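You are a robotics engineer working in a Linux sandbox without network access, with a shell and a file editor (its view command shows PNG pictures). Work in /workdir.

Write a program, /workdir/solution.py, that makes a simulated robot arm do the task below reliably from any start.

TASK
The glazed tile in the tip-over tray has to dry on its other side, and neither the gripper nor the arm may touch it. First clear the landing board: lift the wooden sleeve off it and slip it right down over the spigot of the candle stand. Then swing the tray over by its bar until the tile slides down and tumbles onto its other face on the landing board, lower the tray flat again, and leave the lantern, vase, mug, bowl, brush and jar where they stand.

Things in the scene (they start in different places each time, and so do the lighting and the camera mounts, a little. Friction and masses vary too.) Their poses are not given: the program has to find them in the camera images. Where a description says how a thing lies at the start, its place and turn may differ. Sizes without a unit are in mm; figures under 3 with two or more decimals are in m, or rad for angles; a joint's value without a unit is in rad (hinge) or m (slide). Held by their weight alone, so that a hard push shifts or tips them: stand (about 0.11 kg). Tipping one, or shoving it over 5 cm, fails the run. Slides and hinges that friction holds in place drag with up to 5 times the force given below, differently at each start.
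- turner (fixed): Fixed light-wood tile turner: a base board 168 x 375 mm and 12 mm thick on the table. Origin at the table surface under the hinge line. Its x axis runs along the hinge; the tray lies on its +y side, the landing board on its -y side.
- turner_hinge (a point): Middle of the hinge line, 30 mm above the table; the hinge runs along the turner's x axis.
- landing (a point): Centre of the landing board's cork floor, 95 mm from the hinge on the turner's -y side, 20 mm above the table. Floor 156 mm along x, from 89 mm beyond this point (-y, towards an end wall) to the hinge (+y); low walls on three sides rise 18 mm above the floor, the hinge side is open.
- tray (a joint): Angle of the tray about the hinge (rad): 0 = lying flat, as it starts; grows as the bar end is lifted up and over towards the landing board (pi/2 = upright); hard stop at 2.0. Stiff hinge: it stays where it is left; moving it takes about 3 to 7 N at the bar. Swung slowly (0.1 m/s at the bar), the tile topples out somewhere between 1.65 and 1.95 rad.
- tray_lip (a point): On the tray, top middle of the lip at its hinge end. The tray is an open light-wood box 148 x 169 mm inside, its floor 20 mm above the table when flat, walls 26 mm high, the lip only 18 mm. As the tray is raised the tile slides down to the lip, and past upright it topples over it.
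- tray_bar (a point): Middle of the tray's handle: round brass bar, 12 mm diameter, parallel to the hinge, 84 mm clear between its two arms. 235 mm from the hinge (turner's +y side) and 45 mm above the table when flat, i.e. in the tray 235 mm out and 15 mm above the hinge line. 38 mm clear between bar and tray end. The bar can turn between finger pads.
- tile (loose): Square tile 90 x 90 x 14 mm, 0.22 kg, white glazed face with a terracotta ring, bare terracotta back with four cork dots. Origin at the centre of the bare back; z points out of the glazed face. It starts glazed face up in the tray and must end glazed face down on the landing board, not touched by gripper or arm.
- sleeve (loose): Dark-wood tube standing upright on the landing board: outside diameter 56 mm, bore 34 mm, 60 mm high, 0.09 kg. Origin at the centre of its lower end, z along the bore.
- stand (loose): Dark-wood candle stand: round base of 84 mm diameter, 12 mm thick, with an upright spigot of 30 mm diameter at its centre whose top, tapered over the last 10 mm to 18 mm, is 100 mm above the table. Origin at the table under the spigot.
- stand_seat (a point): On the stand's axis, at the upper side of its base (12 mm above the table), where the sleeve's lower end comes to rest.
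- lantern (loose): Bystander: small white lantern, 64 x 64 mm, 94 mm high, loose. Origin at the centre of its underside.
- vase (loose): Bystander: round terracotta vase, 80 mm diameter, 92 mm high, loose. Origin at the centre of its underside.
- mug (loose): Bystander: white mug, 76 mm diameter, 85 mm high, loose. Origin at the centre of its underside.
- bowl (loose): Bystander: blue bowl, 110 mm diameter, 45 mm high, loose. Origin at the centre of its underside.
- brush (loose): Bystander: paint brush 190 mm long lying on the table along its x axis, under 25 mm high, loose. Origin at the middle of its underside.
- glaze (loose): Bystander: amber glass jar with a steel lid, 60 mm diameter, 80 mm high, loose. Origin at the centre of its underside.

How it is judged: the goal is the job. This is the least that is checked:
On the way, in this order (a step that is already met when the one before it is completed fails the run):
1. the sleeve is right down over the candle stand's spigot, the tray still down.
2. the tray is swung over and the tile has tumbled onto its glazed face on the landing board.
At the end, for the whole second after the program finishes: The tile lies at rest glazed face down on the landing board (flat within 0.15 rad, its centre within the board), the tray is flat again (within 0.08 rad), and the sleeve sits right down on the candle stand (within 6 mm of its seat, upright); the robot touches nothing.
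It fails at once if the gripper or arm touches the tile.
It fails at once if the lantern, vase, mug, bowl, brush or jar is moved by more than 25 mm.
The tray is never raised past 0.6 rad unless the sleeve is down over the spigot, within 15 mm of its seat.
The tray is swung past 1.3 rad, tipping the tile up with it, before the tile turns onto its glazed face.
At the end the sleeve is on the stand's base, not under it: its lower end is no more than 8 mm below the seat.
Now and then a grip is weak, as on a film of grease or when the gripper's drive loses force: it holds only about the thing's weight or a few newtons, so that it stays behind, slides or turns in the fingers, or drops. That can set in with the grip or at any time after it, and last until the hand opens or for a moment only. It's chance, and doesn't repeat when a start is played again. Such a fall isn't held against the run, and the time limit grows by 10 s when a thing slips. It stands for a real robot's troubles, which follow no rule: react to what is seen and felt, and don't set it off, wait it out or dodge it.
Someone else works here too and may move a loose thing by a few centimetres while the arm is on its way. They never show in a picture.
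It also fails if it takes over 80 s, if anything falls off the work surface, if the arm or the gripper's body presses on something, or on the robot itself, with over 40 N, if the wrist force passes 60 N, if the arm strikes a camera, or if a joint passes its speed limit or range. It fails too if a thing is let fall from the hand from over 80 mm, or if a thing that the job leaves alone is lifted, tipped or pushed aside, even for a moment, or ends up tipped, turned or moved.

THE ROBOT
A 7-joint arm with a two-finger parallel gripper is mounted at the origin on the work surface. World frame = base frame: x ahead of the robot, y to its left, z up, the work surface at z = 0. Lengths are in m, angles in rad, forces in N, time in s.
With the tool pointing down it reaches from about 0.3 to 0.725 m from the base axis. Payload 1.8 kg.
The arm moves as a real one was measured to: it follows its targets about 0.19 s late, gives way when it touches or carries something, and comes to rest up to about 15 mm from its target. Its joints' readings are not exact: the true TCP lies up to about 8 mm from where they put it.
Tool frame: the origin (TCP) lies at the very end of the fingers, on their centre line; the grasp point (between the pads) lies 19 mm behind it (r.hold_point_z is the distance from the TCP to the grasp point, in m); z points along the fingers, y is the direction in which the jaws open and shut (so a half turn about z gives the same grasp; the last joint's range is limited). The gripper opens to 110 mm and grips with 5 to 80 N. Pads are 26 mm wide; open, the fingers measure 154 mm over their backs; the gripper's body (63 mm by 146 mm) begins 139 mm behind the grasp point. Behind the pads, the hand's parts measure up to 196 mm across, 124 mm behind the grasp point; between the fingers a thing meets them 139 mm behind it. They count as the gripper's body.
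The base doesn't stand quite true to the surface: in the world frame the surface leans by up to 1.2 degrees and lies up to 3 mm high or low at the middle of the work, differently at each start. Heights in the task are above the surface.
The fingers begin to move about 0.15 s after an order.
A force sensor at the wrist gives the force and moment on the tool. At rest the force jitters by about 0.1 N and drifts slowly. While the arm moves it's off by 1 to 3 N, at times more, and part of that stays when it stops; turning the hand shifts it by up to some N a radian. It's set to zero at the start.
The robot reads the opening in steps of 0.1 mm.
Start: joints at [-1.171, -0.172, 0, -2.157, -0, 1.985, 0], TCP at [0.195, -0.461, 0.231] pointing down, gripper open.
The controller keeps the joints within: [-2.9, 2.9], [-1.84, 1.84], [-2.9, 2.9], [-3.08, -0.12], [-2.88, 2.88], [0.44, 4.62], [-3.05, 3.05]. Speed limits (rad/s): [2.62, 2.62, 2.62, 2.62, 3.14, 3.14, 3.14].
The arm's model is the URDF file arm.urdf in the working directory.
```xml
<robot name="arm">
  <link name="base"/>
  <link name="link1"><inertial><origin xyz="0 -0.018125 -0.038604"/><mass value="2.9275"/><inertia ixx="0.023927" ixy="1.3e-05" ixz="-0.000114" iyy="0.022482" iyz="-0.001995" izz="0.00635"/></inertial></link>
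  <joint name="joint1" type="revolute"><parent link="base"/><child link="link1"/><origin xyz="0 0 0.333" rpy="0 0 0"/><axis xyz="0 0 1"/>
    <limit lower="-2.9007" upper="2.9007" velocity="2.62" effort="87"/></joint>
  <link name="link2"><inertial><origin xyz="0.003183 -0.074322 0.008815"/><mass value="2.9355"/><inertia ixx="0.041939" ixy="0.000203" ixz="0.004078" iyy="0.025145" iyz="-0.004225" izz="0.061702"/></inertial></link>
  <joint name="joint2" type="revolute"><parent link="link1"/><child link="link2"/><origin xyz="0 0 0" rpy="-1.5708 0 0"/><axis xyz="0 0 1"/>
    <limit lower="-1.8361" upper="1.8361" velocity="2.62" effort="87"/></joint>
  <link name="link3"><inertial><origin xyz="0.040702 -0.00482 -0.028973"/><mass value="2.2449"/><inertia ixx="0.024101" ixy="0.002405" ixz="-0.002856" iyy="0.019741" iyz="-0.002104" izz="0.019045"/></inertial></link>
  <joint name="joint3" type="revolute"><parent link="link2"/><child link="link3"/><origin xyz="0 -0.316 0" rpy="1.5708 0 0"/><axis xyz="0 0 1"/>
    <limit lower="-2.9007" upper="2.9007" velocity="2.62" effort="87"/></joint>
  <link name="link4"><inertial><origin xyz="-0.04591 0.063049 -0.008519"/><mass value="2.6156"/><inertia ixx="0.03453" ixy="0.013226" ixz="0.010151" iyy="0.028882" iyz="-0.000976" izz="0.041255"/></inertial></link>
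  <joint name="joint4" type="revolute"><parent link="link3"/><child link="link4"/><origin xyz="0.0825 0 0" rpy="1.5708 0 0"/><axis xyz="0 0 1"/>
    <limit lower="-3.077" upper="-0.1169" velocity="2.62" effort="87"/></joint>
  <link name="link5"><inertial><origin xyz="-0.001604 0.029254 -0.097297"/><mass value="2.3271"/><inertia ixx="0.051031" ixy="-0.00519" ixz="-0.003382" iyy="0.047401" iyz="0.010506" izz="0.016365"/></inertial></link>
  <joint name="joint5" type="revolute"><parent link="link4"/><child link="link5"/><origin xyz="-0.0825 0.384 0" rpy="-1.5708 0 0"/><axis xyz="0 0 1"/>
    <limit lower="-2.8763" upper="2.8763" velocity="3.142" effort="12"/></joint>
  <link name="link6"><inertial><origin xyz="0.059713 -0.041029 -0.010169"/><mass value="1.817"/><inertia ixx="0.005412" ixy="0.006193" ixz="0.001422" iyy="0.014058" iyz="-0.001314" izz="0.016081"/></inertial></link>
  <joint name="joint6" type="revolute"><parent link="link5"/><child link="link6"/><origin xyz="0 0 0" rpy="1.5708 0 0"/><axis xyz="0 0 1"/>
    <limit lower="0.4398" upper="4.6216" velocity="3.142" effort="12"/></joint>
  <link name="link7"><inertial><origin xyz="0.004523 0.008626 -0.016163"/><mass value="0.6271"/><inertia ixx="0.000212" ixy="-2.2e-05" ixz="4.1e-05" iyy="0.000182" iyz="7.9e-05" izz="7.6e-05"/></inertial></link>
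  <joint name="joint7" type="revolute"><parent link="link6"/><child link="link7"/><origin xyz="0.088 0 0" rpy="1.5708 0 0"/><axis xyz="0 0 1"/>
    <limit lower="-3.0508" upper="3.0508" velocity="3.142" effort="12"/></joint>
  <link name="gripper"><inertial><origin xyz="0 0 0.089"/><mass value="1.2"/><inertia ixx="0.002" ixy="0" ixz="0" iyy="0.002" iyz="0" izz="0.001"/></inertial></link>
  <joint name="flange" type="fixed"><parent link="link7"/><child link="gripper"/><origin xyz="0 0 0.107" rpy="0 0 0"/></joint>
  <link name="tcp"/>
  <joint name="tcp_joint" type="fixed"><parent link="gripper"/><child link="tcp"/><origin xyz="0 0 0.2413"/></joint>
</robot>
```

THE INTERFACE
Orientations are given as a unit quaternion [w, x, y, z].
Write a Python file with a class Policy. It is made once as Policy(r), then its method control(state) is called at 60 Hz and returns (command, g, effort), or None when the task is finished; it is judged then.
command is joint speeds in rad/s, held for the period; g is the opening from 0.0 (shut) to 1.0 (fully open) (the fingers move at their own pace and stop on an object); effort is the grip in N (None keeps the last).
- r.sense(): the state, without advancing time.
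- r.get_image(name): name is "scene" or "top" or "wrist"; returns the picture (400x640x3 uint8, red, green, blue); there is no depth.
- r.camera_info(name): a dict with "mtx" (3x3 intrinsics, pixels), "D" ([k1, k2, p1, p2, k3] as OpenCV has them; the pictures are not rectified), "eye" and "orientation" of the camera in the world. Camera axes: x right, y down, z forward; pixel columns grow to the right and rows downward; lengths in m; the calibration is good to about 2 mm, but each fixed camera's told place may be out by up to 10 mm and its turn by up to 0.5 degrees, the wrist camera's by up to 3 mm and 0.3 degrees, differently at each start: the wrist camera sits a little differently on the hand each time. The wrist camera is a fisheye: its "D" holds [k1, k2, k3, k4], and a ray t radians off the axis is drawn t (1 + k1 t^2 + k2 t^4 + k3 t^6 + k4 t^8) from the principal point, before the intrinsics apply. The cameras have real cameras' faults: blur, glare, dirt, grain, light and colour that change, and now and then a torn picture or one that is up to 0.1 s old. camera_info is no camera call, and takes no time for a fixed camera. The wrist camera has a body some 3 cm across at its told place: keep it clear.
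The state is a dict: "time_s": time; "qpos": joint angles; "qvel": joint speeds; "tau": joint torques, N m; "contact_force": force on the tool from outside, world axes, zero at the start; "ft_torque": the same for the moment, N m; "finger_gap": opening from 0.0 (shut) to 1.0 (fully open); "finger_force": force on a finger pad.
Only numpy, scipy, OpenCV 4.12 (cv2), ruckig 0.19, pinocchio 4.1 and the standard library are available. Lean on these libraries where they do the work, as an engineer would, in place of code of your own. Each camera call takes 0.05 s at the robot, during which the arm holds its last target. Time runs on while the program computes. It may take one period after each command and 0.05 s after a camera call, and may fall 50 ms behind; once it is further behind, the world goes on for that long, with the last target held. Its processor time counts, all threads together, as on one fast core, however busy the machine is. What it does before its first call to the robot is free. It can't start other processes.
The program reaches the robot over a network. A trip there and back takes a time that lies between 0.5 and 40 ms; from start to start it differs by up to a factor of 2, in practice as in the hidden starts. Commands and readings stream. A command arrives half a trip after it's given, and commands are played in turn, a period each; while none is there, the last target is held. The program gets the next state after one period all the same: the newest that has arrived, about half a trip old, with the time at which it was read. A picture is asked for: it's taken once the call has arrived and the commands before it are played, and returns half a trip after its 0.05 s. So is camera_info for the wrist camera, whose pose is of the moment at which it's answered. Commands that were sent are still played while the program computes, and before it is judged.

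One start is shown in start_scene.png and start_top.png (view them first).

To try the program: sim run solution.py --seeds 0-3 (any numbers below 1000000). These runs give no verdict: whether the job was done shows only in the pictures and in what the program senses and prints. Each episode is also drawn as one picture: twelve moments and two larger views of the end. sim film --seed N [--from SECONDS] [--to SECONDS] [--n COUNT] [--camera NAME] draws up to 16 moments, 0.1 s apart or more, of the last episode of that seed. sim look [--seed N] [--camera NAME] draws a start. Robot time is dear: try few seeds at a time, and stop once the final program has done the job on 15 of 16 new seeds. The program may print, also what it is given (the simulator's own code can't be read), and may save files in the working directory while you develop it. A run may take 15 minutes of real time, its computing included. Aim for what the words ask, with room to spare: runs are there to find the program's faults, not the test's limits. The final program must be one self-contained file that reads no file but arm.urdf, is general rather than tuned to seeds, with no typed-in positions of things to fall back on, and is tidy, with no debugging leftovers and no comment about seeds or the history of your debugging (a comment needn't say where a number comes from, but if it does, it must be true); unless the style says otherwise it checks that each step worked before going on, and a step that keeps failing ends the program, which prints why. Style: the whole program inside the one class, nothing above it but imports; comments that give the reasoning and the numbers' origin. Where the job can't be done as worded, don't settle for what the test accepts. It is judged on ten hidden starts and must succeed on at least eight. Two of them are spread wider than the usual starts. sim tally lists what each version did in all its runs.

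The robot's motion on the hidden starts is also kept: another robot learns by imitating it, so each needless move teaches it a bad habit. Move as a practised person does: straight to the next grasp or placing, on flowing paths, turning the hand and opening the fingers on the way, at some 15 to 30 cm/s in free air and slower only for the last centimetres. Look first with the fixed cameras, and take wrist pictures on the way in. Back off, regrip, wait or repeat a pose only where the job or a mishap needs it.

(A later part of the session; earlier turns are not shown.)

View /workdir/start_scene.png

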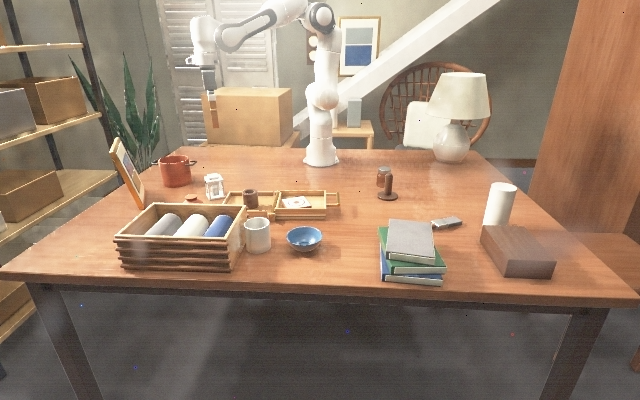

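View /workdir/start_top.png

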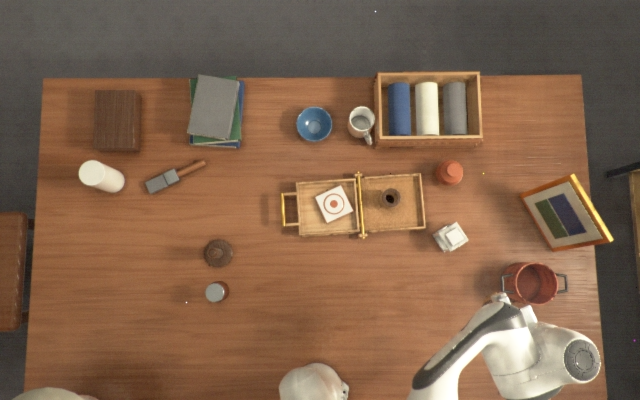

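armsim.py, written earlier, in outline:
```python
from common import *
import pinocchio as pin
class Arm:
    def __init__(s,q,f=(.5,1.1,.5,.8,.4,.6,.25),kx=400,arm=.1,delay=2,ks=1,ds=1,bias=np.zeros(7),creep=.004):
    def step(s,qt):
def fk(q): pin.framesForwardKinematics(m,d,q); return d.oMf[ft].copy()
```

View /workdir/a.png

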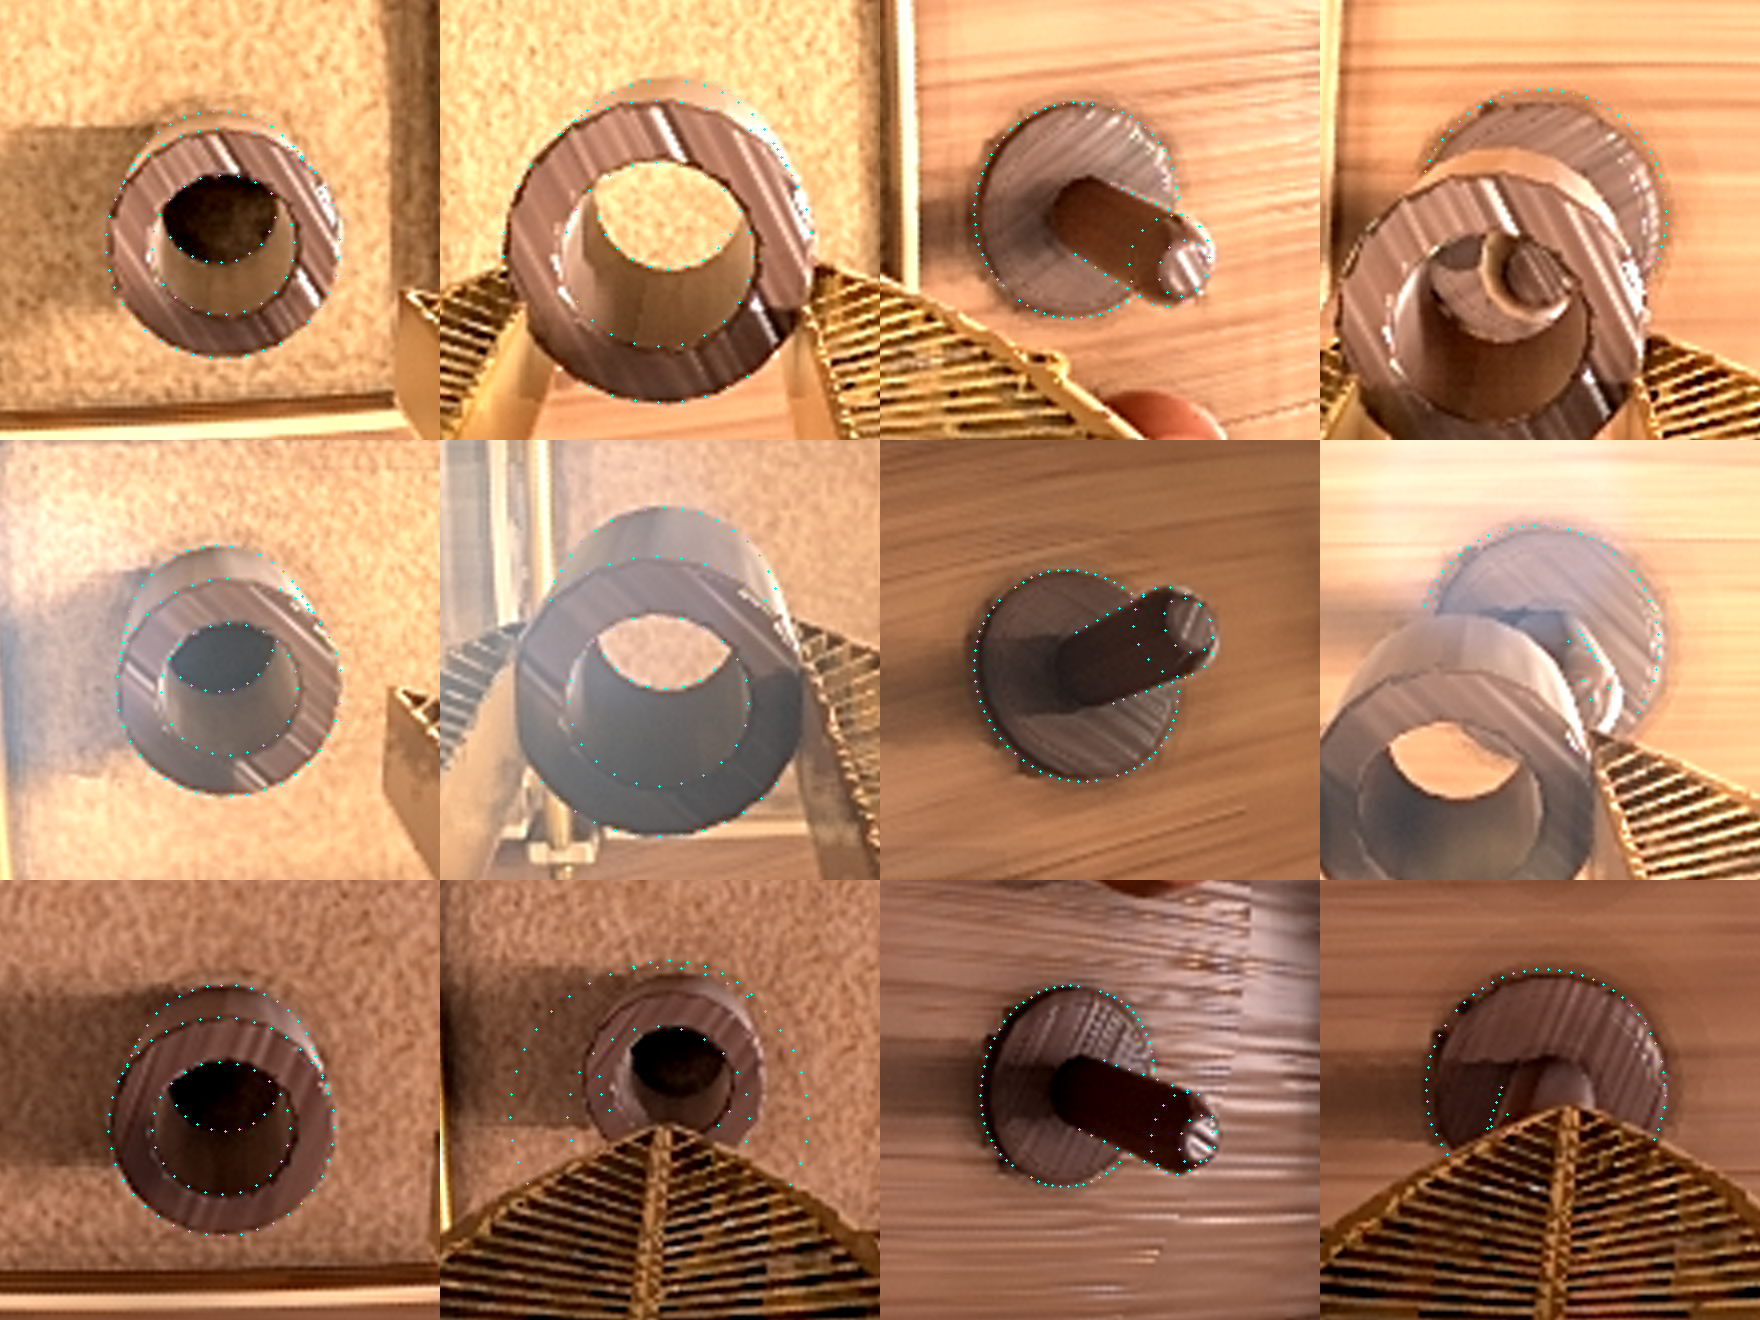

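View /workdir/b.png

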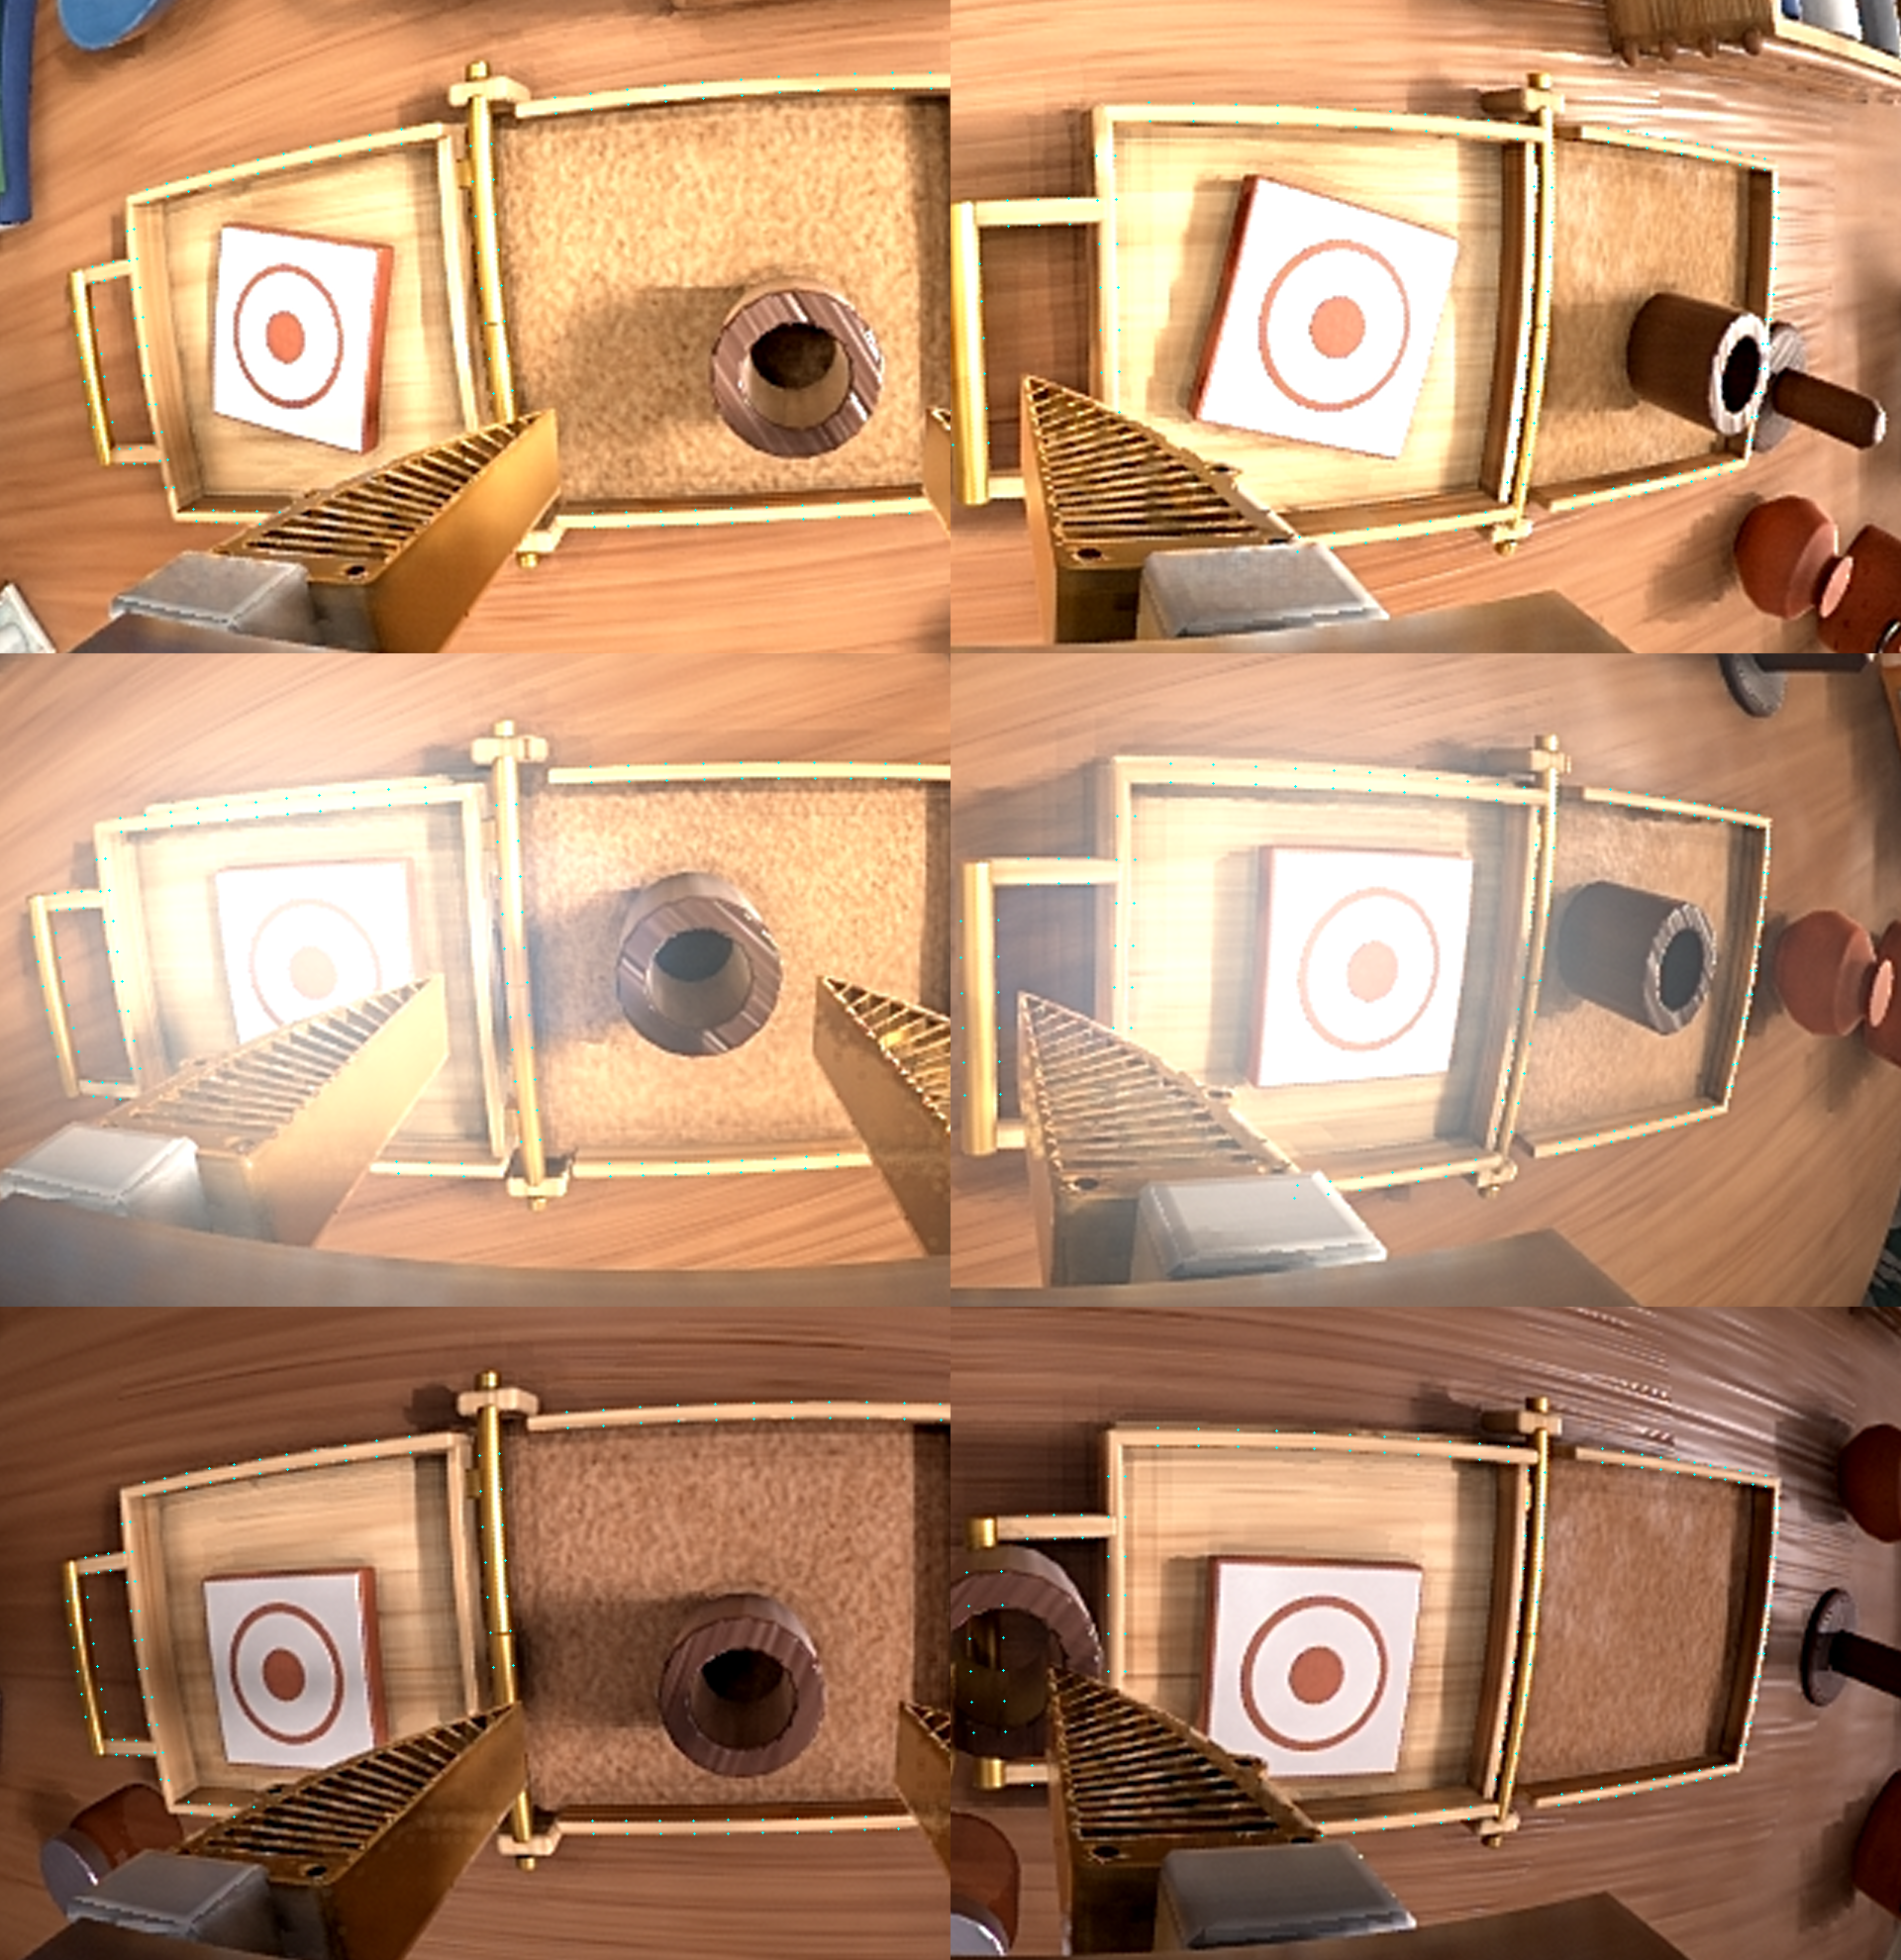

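```bash
cd /workdir; cat > p7.py <<'E'
from armsim import *
np.set_printoptions(precision=2,suppress=True,linewidth=200)
E=[pickle.load(open(f,'rb')) for f in sorted(glob.glob('data/ex_*'))]
for log,pics,_ in E:
    for p in pics[1::4]:
        T=fk(p[6]['qpos']).inverse()*pin.SE3(Rq(p[3]['orientation']),p[3]['eye']); print(T.translation*1e3,Ro.from_matrix(T.rotation).as_euler('ZXY',degrees=True))
    t0=pics[3][4]
    for l in log[::6]:
        if t0<l['time_s']<t0+3: print('%.2f z %.1f gap %.1f %.1f'%(l['time_s'],l['tcp'][2]*1e3,l['finger_gap']*110,l['finger_force']),l['contact_force'])
save('a.png',grid([cv2.resize(e[1][k][2][140:300,200:420],None,fx=2.8,fy=2.8,interpolation=cv2.INTER_CUBIC) for k in (3,4,5) for e in E],3))
E
python p7.py
```

View /workdir/a.png

```text
[  65.27    6.1  -221.93] [ 89.97 -11.46   0.01]
[  65.27    6.11 -221.94] [ 89.97 -11.46   0.01]
[  65.27    6.1  -221.93] [ 89.97 -11.46   0.01]
6.48 z 42.8 gap 109.9 0.0 [ 1.96 -0.88  0.02]
6.58 z 42.8 gap 108.4 0.0 [ 1.97 -0.93  0.05]
6.68 z 42.8 gap 77.8 0.0 [ 1.83  0.   -0.27]
6.78 z 42.8 gap 48.6 28.1 [ 2.17 -0.73 -0.43]
6.88 z 42.8 gap 48.6 28.1 [ 2.03 -0.93  0.14]
6.98 z 42.8 gap 48.6 28.1 [ 2.1  -1.05  0.11]
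7.08 z 42.8 gap 48.6 28.1 [ 2.07 -1.01 -0.07]
7.18 z 42.8 gap 48.6 28.1 [ 2.12 -1.03  0.03]
7.28 z 42.8 gap 48.6 28.1 [ 2.08 -1.06 -0.06]
7.38 z 42.8 gap 48.6 28.1 [ 1.99 -1.03 -0.05]
7.48 z 42.8 gap 48.6 28.1 [ 1.97 -1.1   0.11]
7.58 z 42.8 gap 48.6 28.1 [ 2.02 -0.99 -0.05]
7.73 z 42.8 gap 48.6 28.1 [ 2.04 -1.    0.04]
7.83 z 42.8 gap 48.6 28.1 [ 2.06 -1.05  0.02]
7.93 z 42.9 gap 48.6 28.1 [ 2.06 -0.92 -0.47]
8.03 z 43.6 gap 48.6 28.1 [ 2.   -0.55 -1.75]
8.13 z 48.3 gap 48.6 28.1 [ 1.85 -1.17 -2.87]
8.23 z 60.1 gap 48.6 28.1 [ 2.62 -1.02 -2.42]
8.33 z 80.0 gap 48.6 28.1 [ 2.01  0.08 -2.85]
8.43 z 105.5 gap 48.6 28.1 [ 1.07 -1.06 -1.45]
8.53 z 131.5 gap 48.6 28.1 [ 0.44 -1.38 -0.77]
8.63 z 152.5 gap 48.6 28.1 [ 1.61 -1.31 -0.32]
8.73 z 165.0 gap 48.6 28.1 [ 2.06 -0.71  0.36]
8.83 z 169.0 gap 48.6 28.1 [ 1.69 -0.72 -0.24]
8.93 z 168.6 gap 48.6 28.1 [ 2.1  -0.81 -1.22]
9.03 z 168.3 gap 48.6 28.1 [ 2.09 -0.94 -1.21]
9.13 z 168.2 gap 48.6 28.1 [ 2.1  -0.93 -1.12]
9.23 z 168.2 gap 48.6 28.1 [ 2.08 -0.95 -1.08]
9.33 z 168.2 gap 48.6 28.1 [ 2.1  -0.94 -1.13]
[  65.27    6.11 -221.93] [ 89.97 -11.46   0.01]
[  65.27    6.11 -221.93] [ 89.98 -11.46   0.01]
[  65.27    6.11 -221.93] [ 89.97 -11.46   0.01]
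6.23 z 43.1 gap 109.9 0.0 [0.04 0.8  0.05]
6.33 z 43.1 gap 109.9 0.0 [0.07 0.78 0.09]
6.43 z 43.1 gap 90.2 0.0 [-0.02  0.91  0.08]
6.53 z 43.1 gap 53.6 30.2 [0.48 1.85 0.1 ]
6.63 z 43.1 gap 53.6 30.0 [-0.18  0.62 -0.37]
6.73 z 43.1 gap 53.6 30.0 [-0.16  0.56 -0.2 ]
6.83 z 43.1 gap 53.6 30.0 [-0.17  0.67 -0.15]
6.93 z 43.1 gap 53.6 30.0 [-0.09  0.57 -0.14]
7.03 z 43.1 gap 53.6 30.0 [-0.15  0.68 -0.27]
7.13 z 43.1 gap 53.6 30.0 [-0.17  0.57 -0.26]
7.23 z 43.1 gap 53.6 30.0 [-0.1   0.52 -0.18]
7.33 z 43.1 gap 53.6 30.0 [-0.08  0.67 -0.29]
7.49 z 43.1 gap 53.6 30.0 [-0.13  0.65 -0.14]
7.59 z 43.1 gap 53.6 30.0 [-0.17  0.7  -0.15]
7.69 z 43.1 gap 53.6 30.0 [-0.22  0.64 -0.11]
7.79 z 43.3 gap 53.6 30.0 [-0.35  1.02 -1.59]
7.89 z 46.1 gap 53.6 30.0 [-0.6   0.32 -2.13]
7.99 z 55.0 gap 53.6 30.0 [-0.65  1.41 -2.46]
8.09 z 72.0 gap 53.6 30.0 [-0.21  1.11 -1.22]
8.19 z 95.9 gap 53.6 30.0 [ 0.82  0.22 -1.1 ]
8.29 z 122.2 gap 53.6 30.0 [-0.6   1.1  -0.67]
8.39 z 145.3 gap 53.6 30.0 [ 0.88  0.86 -0.34]
8.49 z 160.9 gap 53.6 30.0 [0.59 0.04 0.28]
8.59 z 167.8 gap 53.6 30.0 [ 0.16  0.78 -0.46]
8.69 z 168.4 gap 53.6 30.0 [ 0.14  0.63 -1.31]
8.79 z 168.2 gap 53.6 30.0 [ 0.08  0.76 -0.98]
8.89 z 168.2 gap 53.6 30.0 [ 0.1   0.8  -1.16]
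8.99 z 168.2 gap 53.6 30.0 [ 0.08  0.8  -1.14]
9.09 z 168.2 gap 53.6 30.0 [ 0.13  0.64 -1.16]
[  65.27    6.11 -221.94] [ 89.97 -11.46   0.01]
[  65.27    6.11 -221.93] [ 89.97 -11.46   0.01]
[  65.27    6.1  -221.93] [ 89.97 -11.46   0.01]
6.21 z 43.3 gap 109.9 0.0 [-0.88  0.   -0.08]
6.31 z 43.3 gap 109.9 0.0 [-0.88  0.13 -0.07]
6.41 z 43.3 gap 90.2 0.0 [-0.75  0.2  -0.14]
6.51 z 43.4 gap 53.9 30.1 [-1.34  0.37  1.79]
6.61 z 43.4 gap 53.9 30.0 [-1.24  0.3   0.62]
6.71 z 43.4 gap 54.0 12.2 [-1.06  0.31  0.44]
6.81 z 43.4 gap 55.6 3.0 [-1.02  0.26  0.  ]
6.91 z 43.4 gap 55.6 2.9 [-1.06  0.1  -0.01]
7.01 z 43.4 gap 55.6 2.9 [-1.08  0.14 -0.12]
7.11 z 43.4 gap 55.6 2.9 [-1.11  0.18 -0.06]
7.21 z 43.4 gap 55.6 2.9 [-1.11  0.23 -0.04]
7.31 z 43.4 gap 55.6 2.9 [-1.11  0.07 -0.15]
7.46 z 43.4 gap 55.6 2.9 [-1.18  0.13 -0.12]
7.56 z 43.4 gap 55.6 2.9 [-1.11  0.18 -0.07]
7.66 z 43.4 gap 55.6 2.9 [-1.08  0.13 -0.07]
7.76 z 43.8 gap 55.6 2.8 [-1.46  0.19 -0.84]
7.86 z 47.2 gap 54.3 2.6 [-1.55 -0.66 -1.15]
7.96 z 56.6 gap 53.9 2.8 [-1.42  0.15 -1.43]
8.06 z 73.9 gap 52.8 2.7 [-0.68 -0.45 -1.78]
8.16 z 97.9 gap 10.0 0.0 [-1.39 -0.47 -0.57]
8.26 z 124.1 gap 1.3 0.0 [-2.14  0.86  0.61]
8.36 z 147.1 gap 0.4 0.0 [-0.36  0.01  1.5 ]
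8.46 z 162.6 gap 0.4 0.0 [-0.91  0.17  1.6 ]
8.56 z 169.4 gap 0.4 0.0 [-0.77  0.15  0.76]
8.66 z 170.2 gap 0.4 0.0 [-1.06  0.33 -0.51]
8.76 z 170.1 gap 0.4 0.0 [-1.04  0.26 -0.36]
8.86 z 170.0 gap 0.4 0.0 [-0.97  0.12 -0.3 ]
8.96 z 170.0 gap 0.4 0.0 [-0.99  0.22 -0.29]
9.06 z 170.0 gap 0.4 0.0 [-1.1   0.22 -0.3 ]
```

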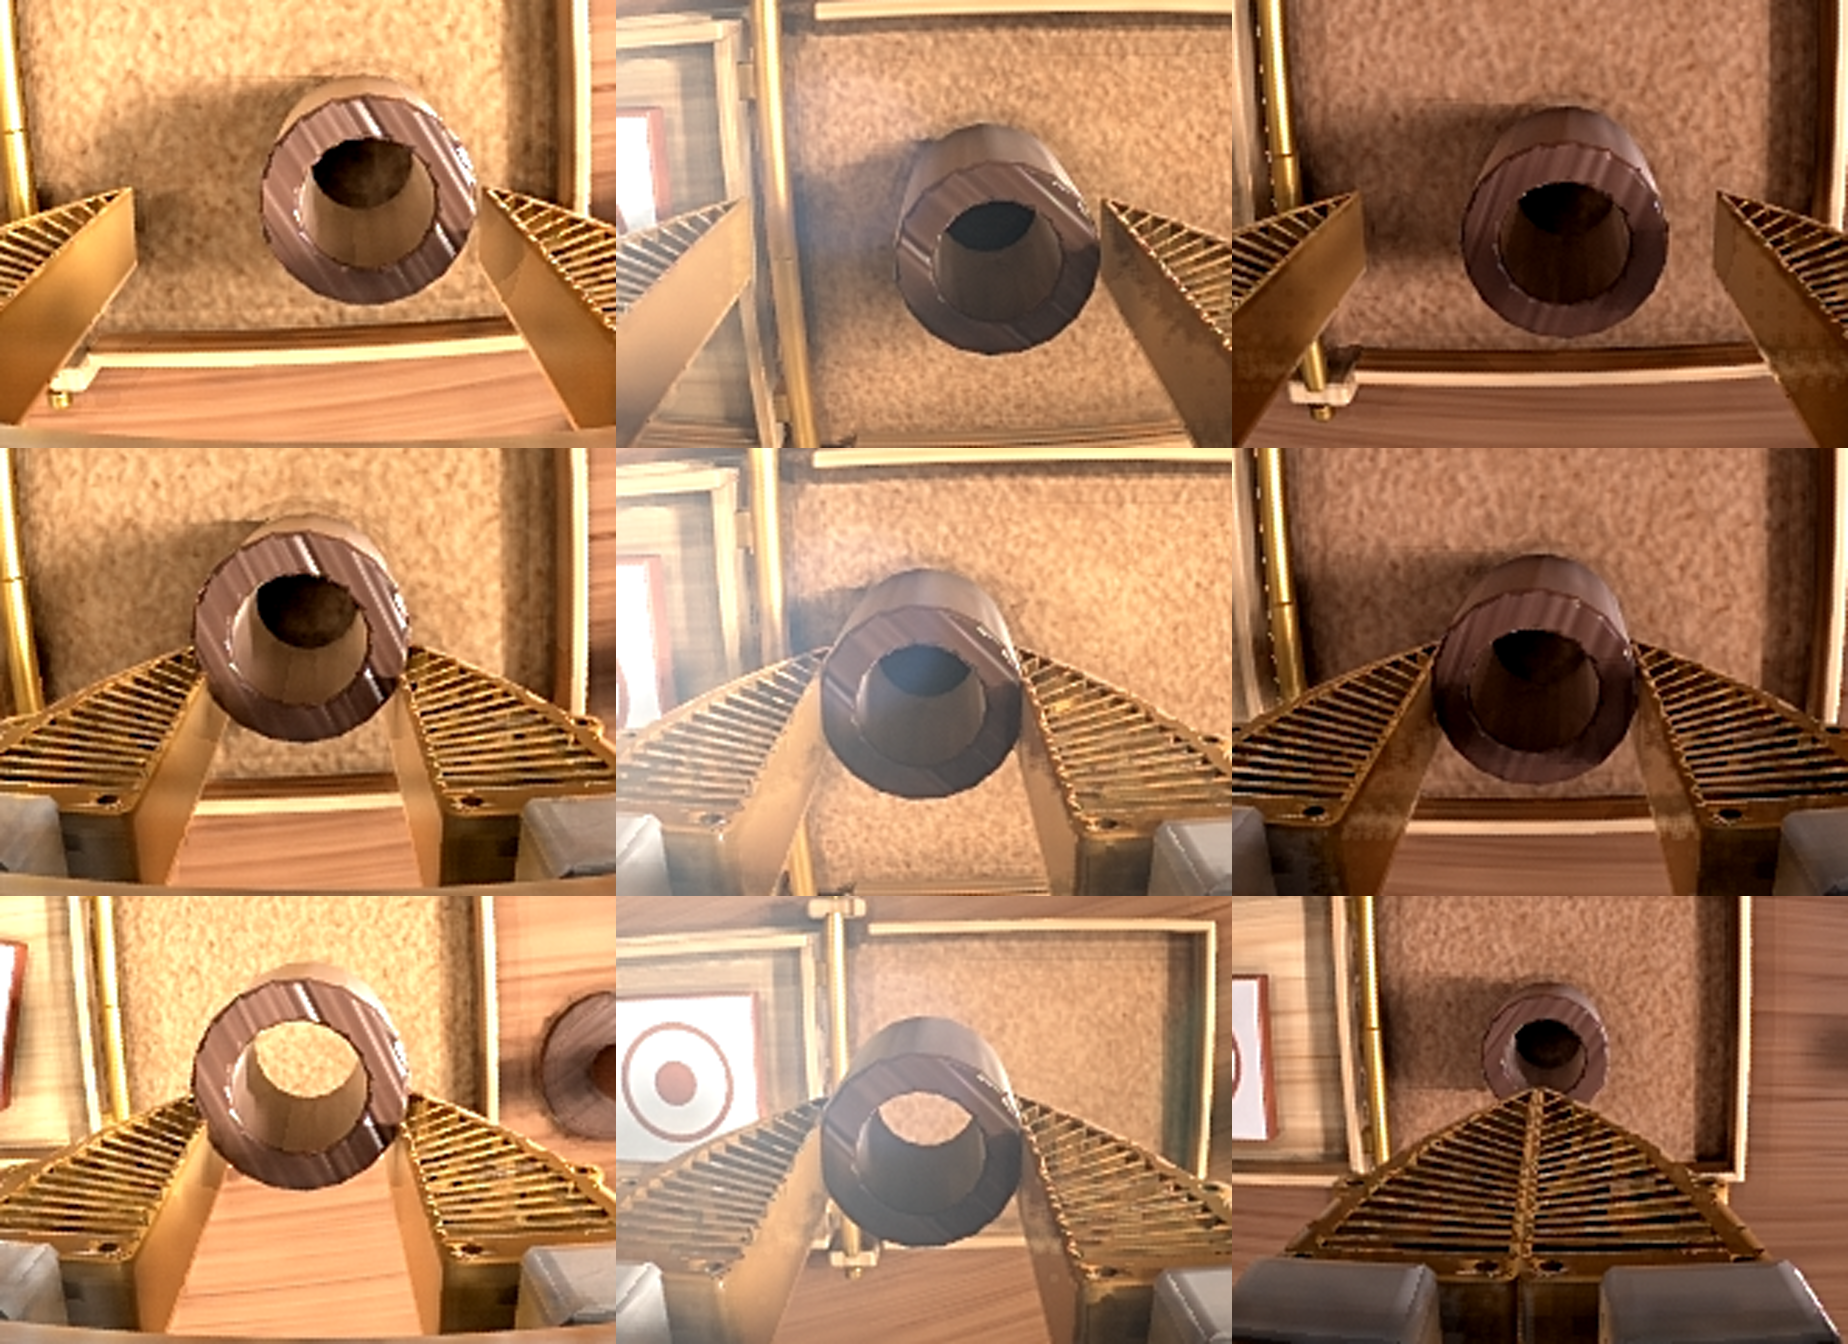

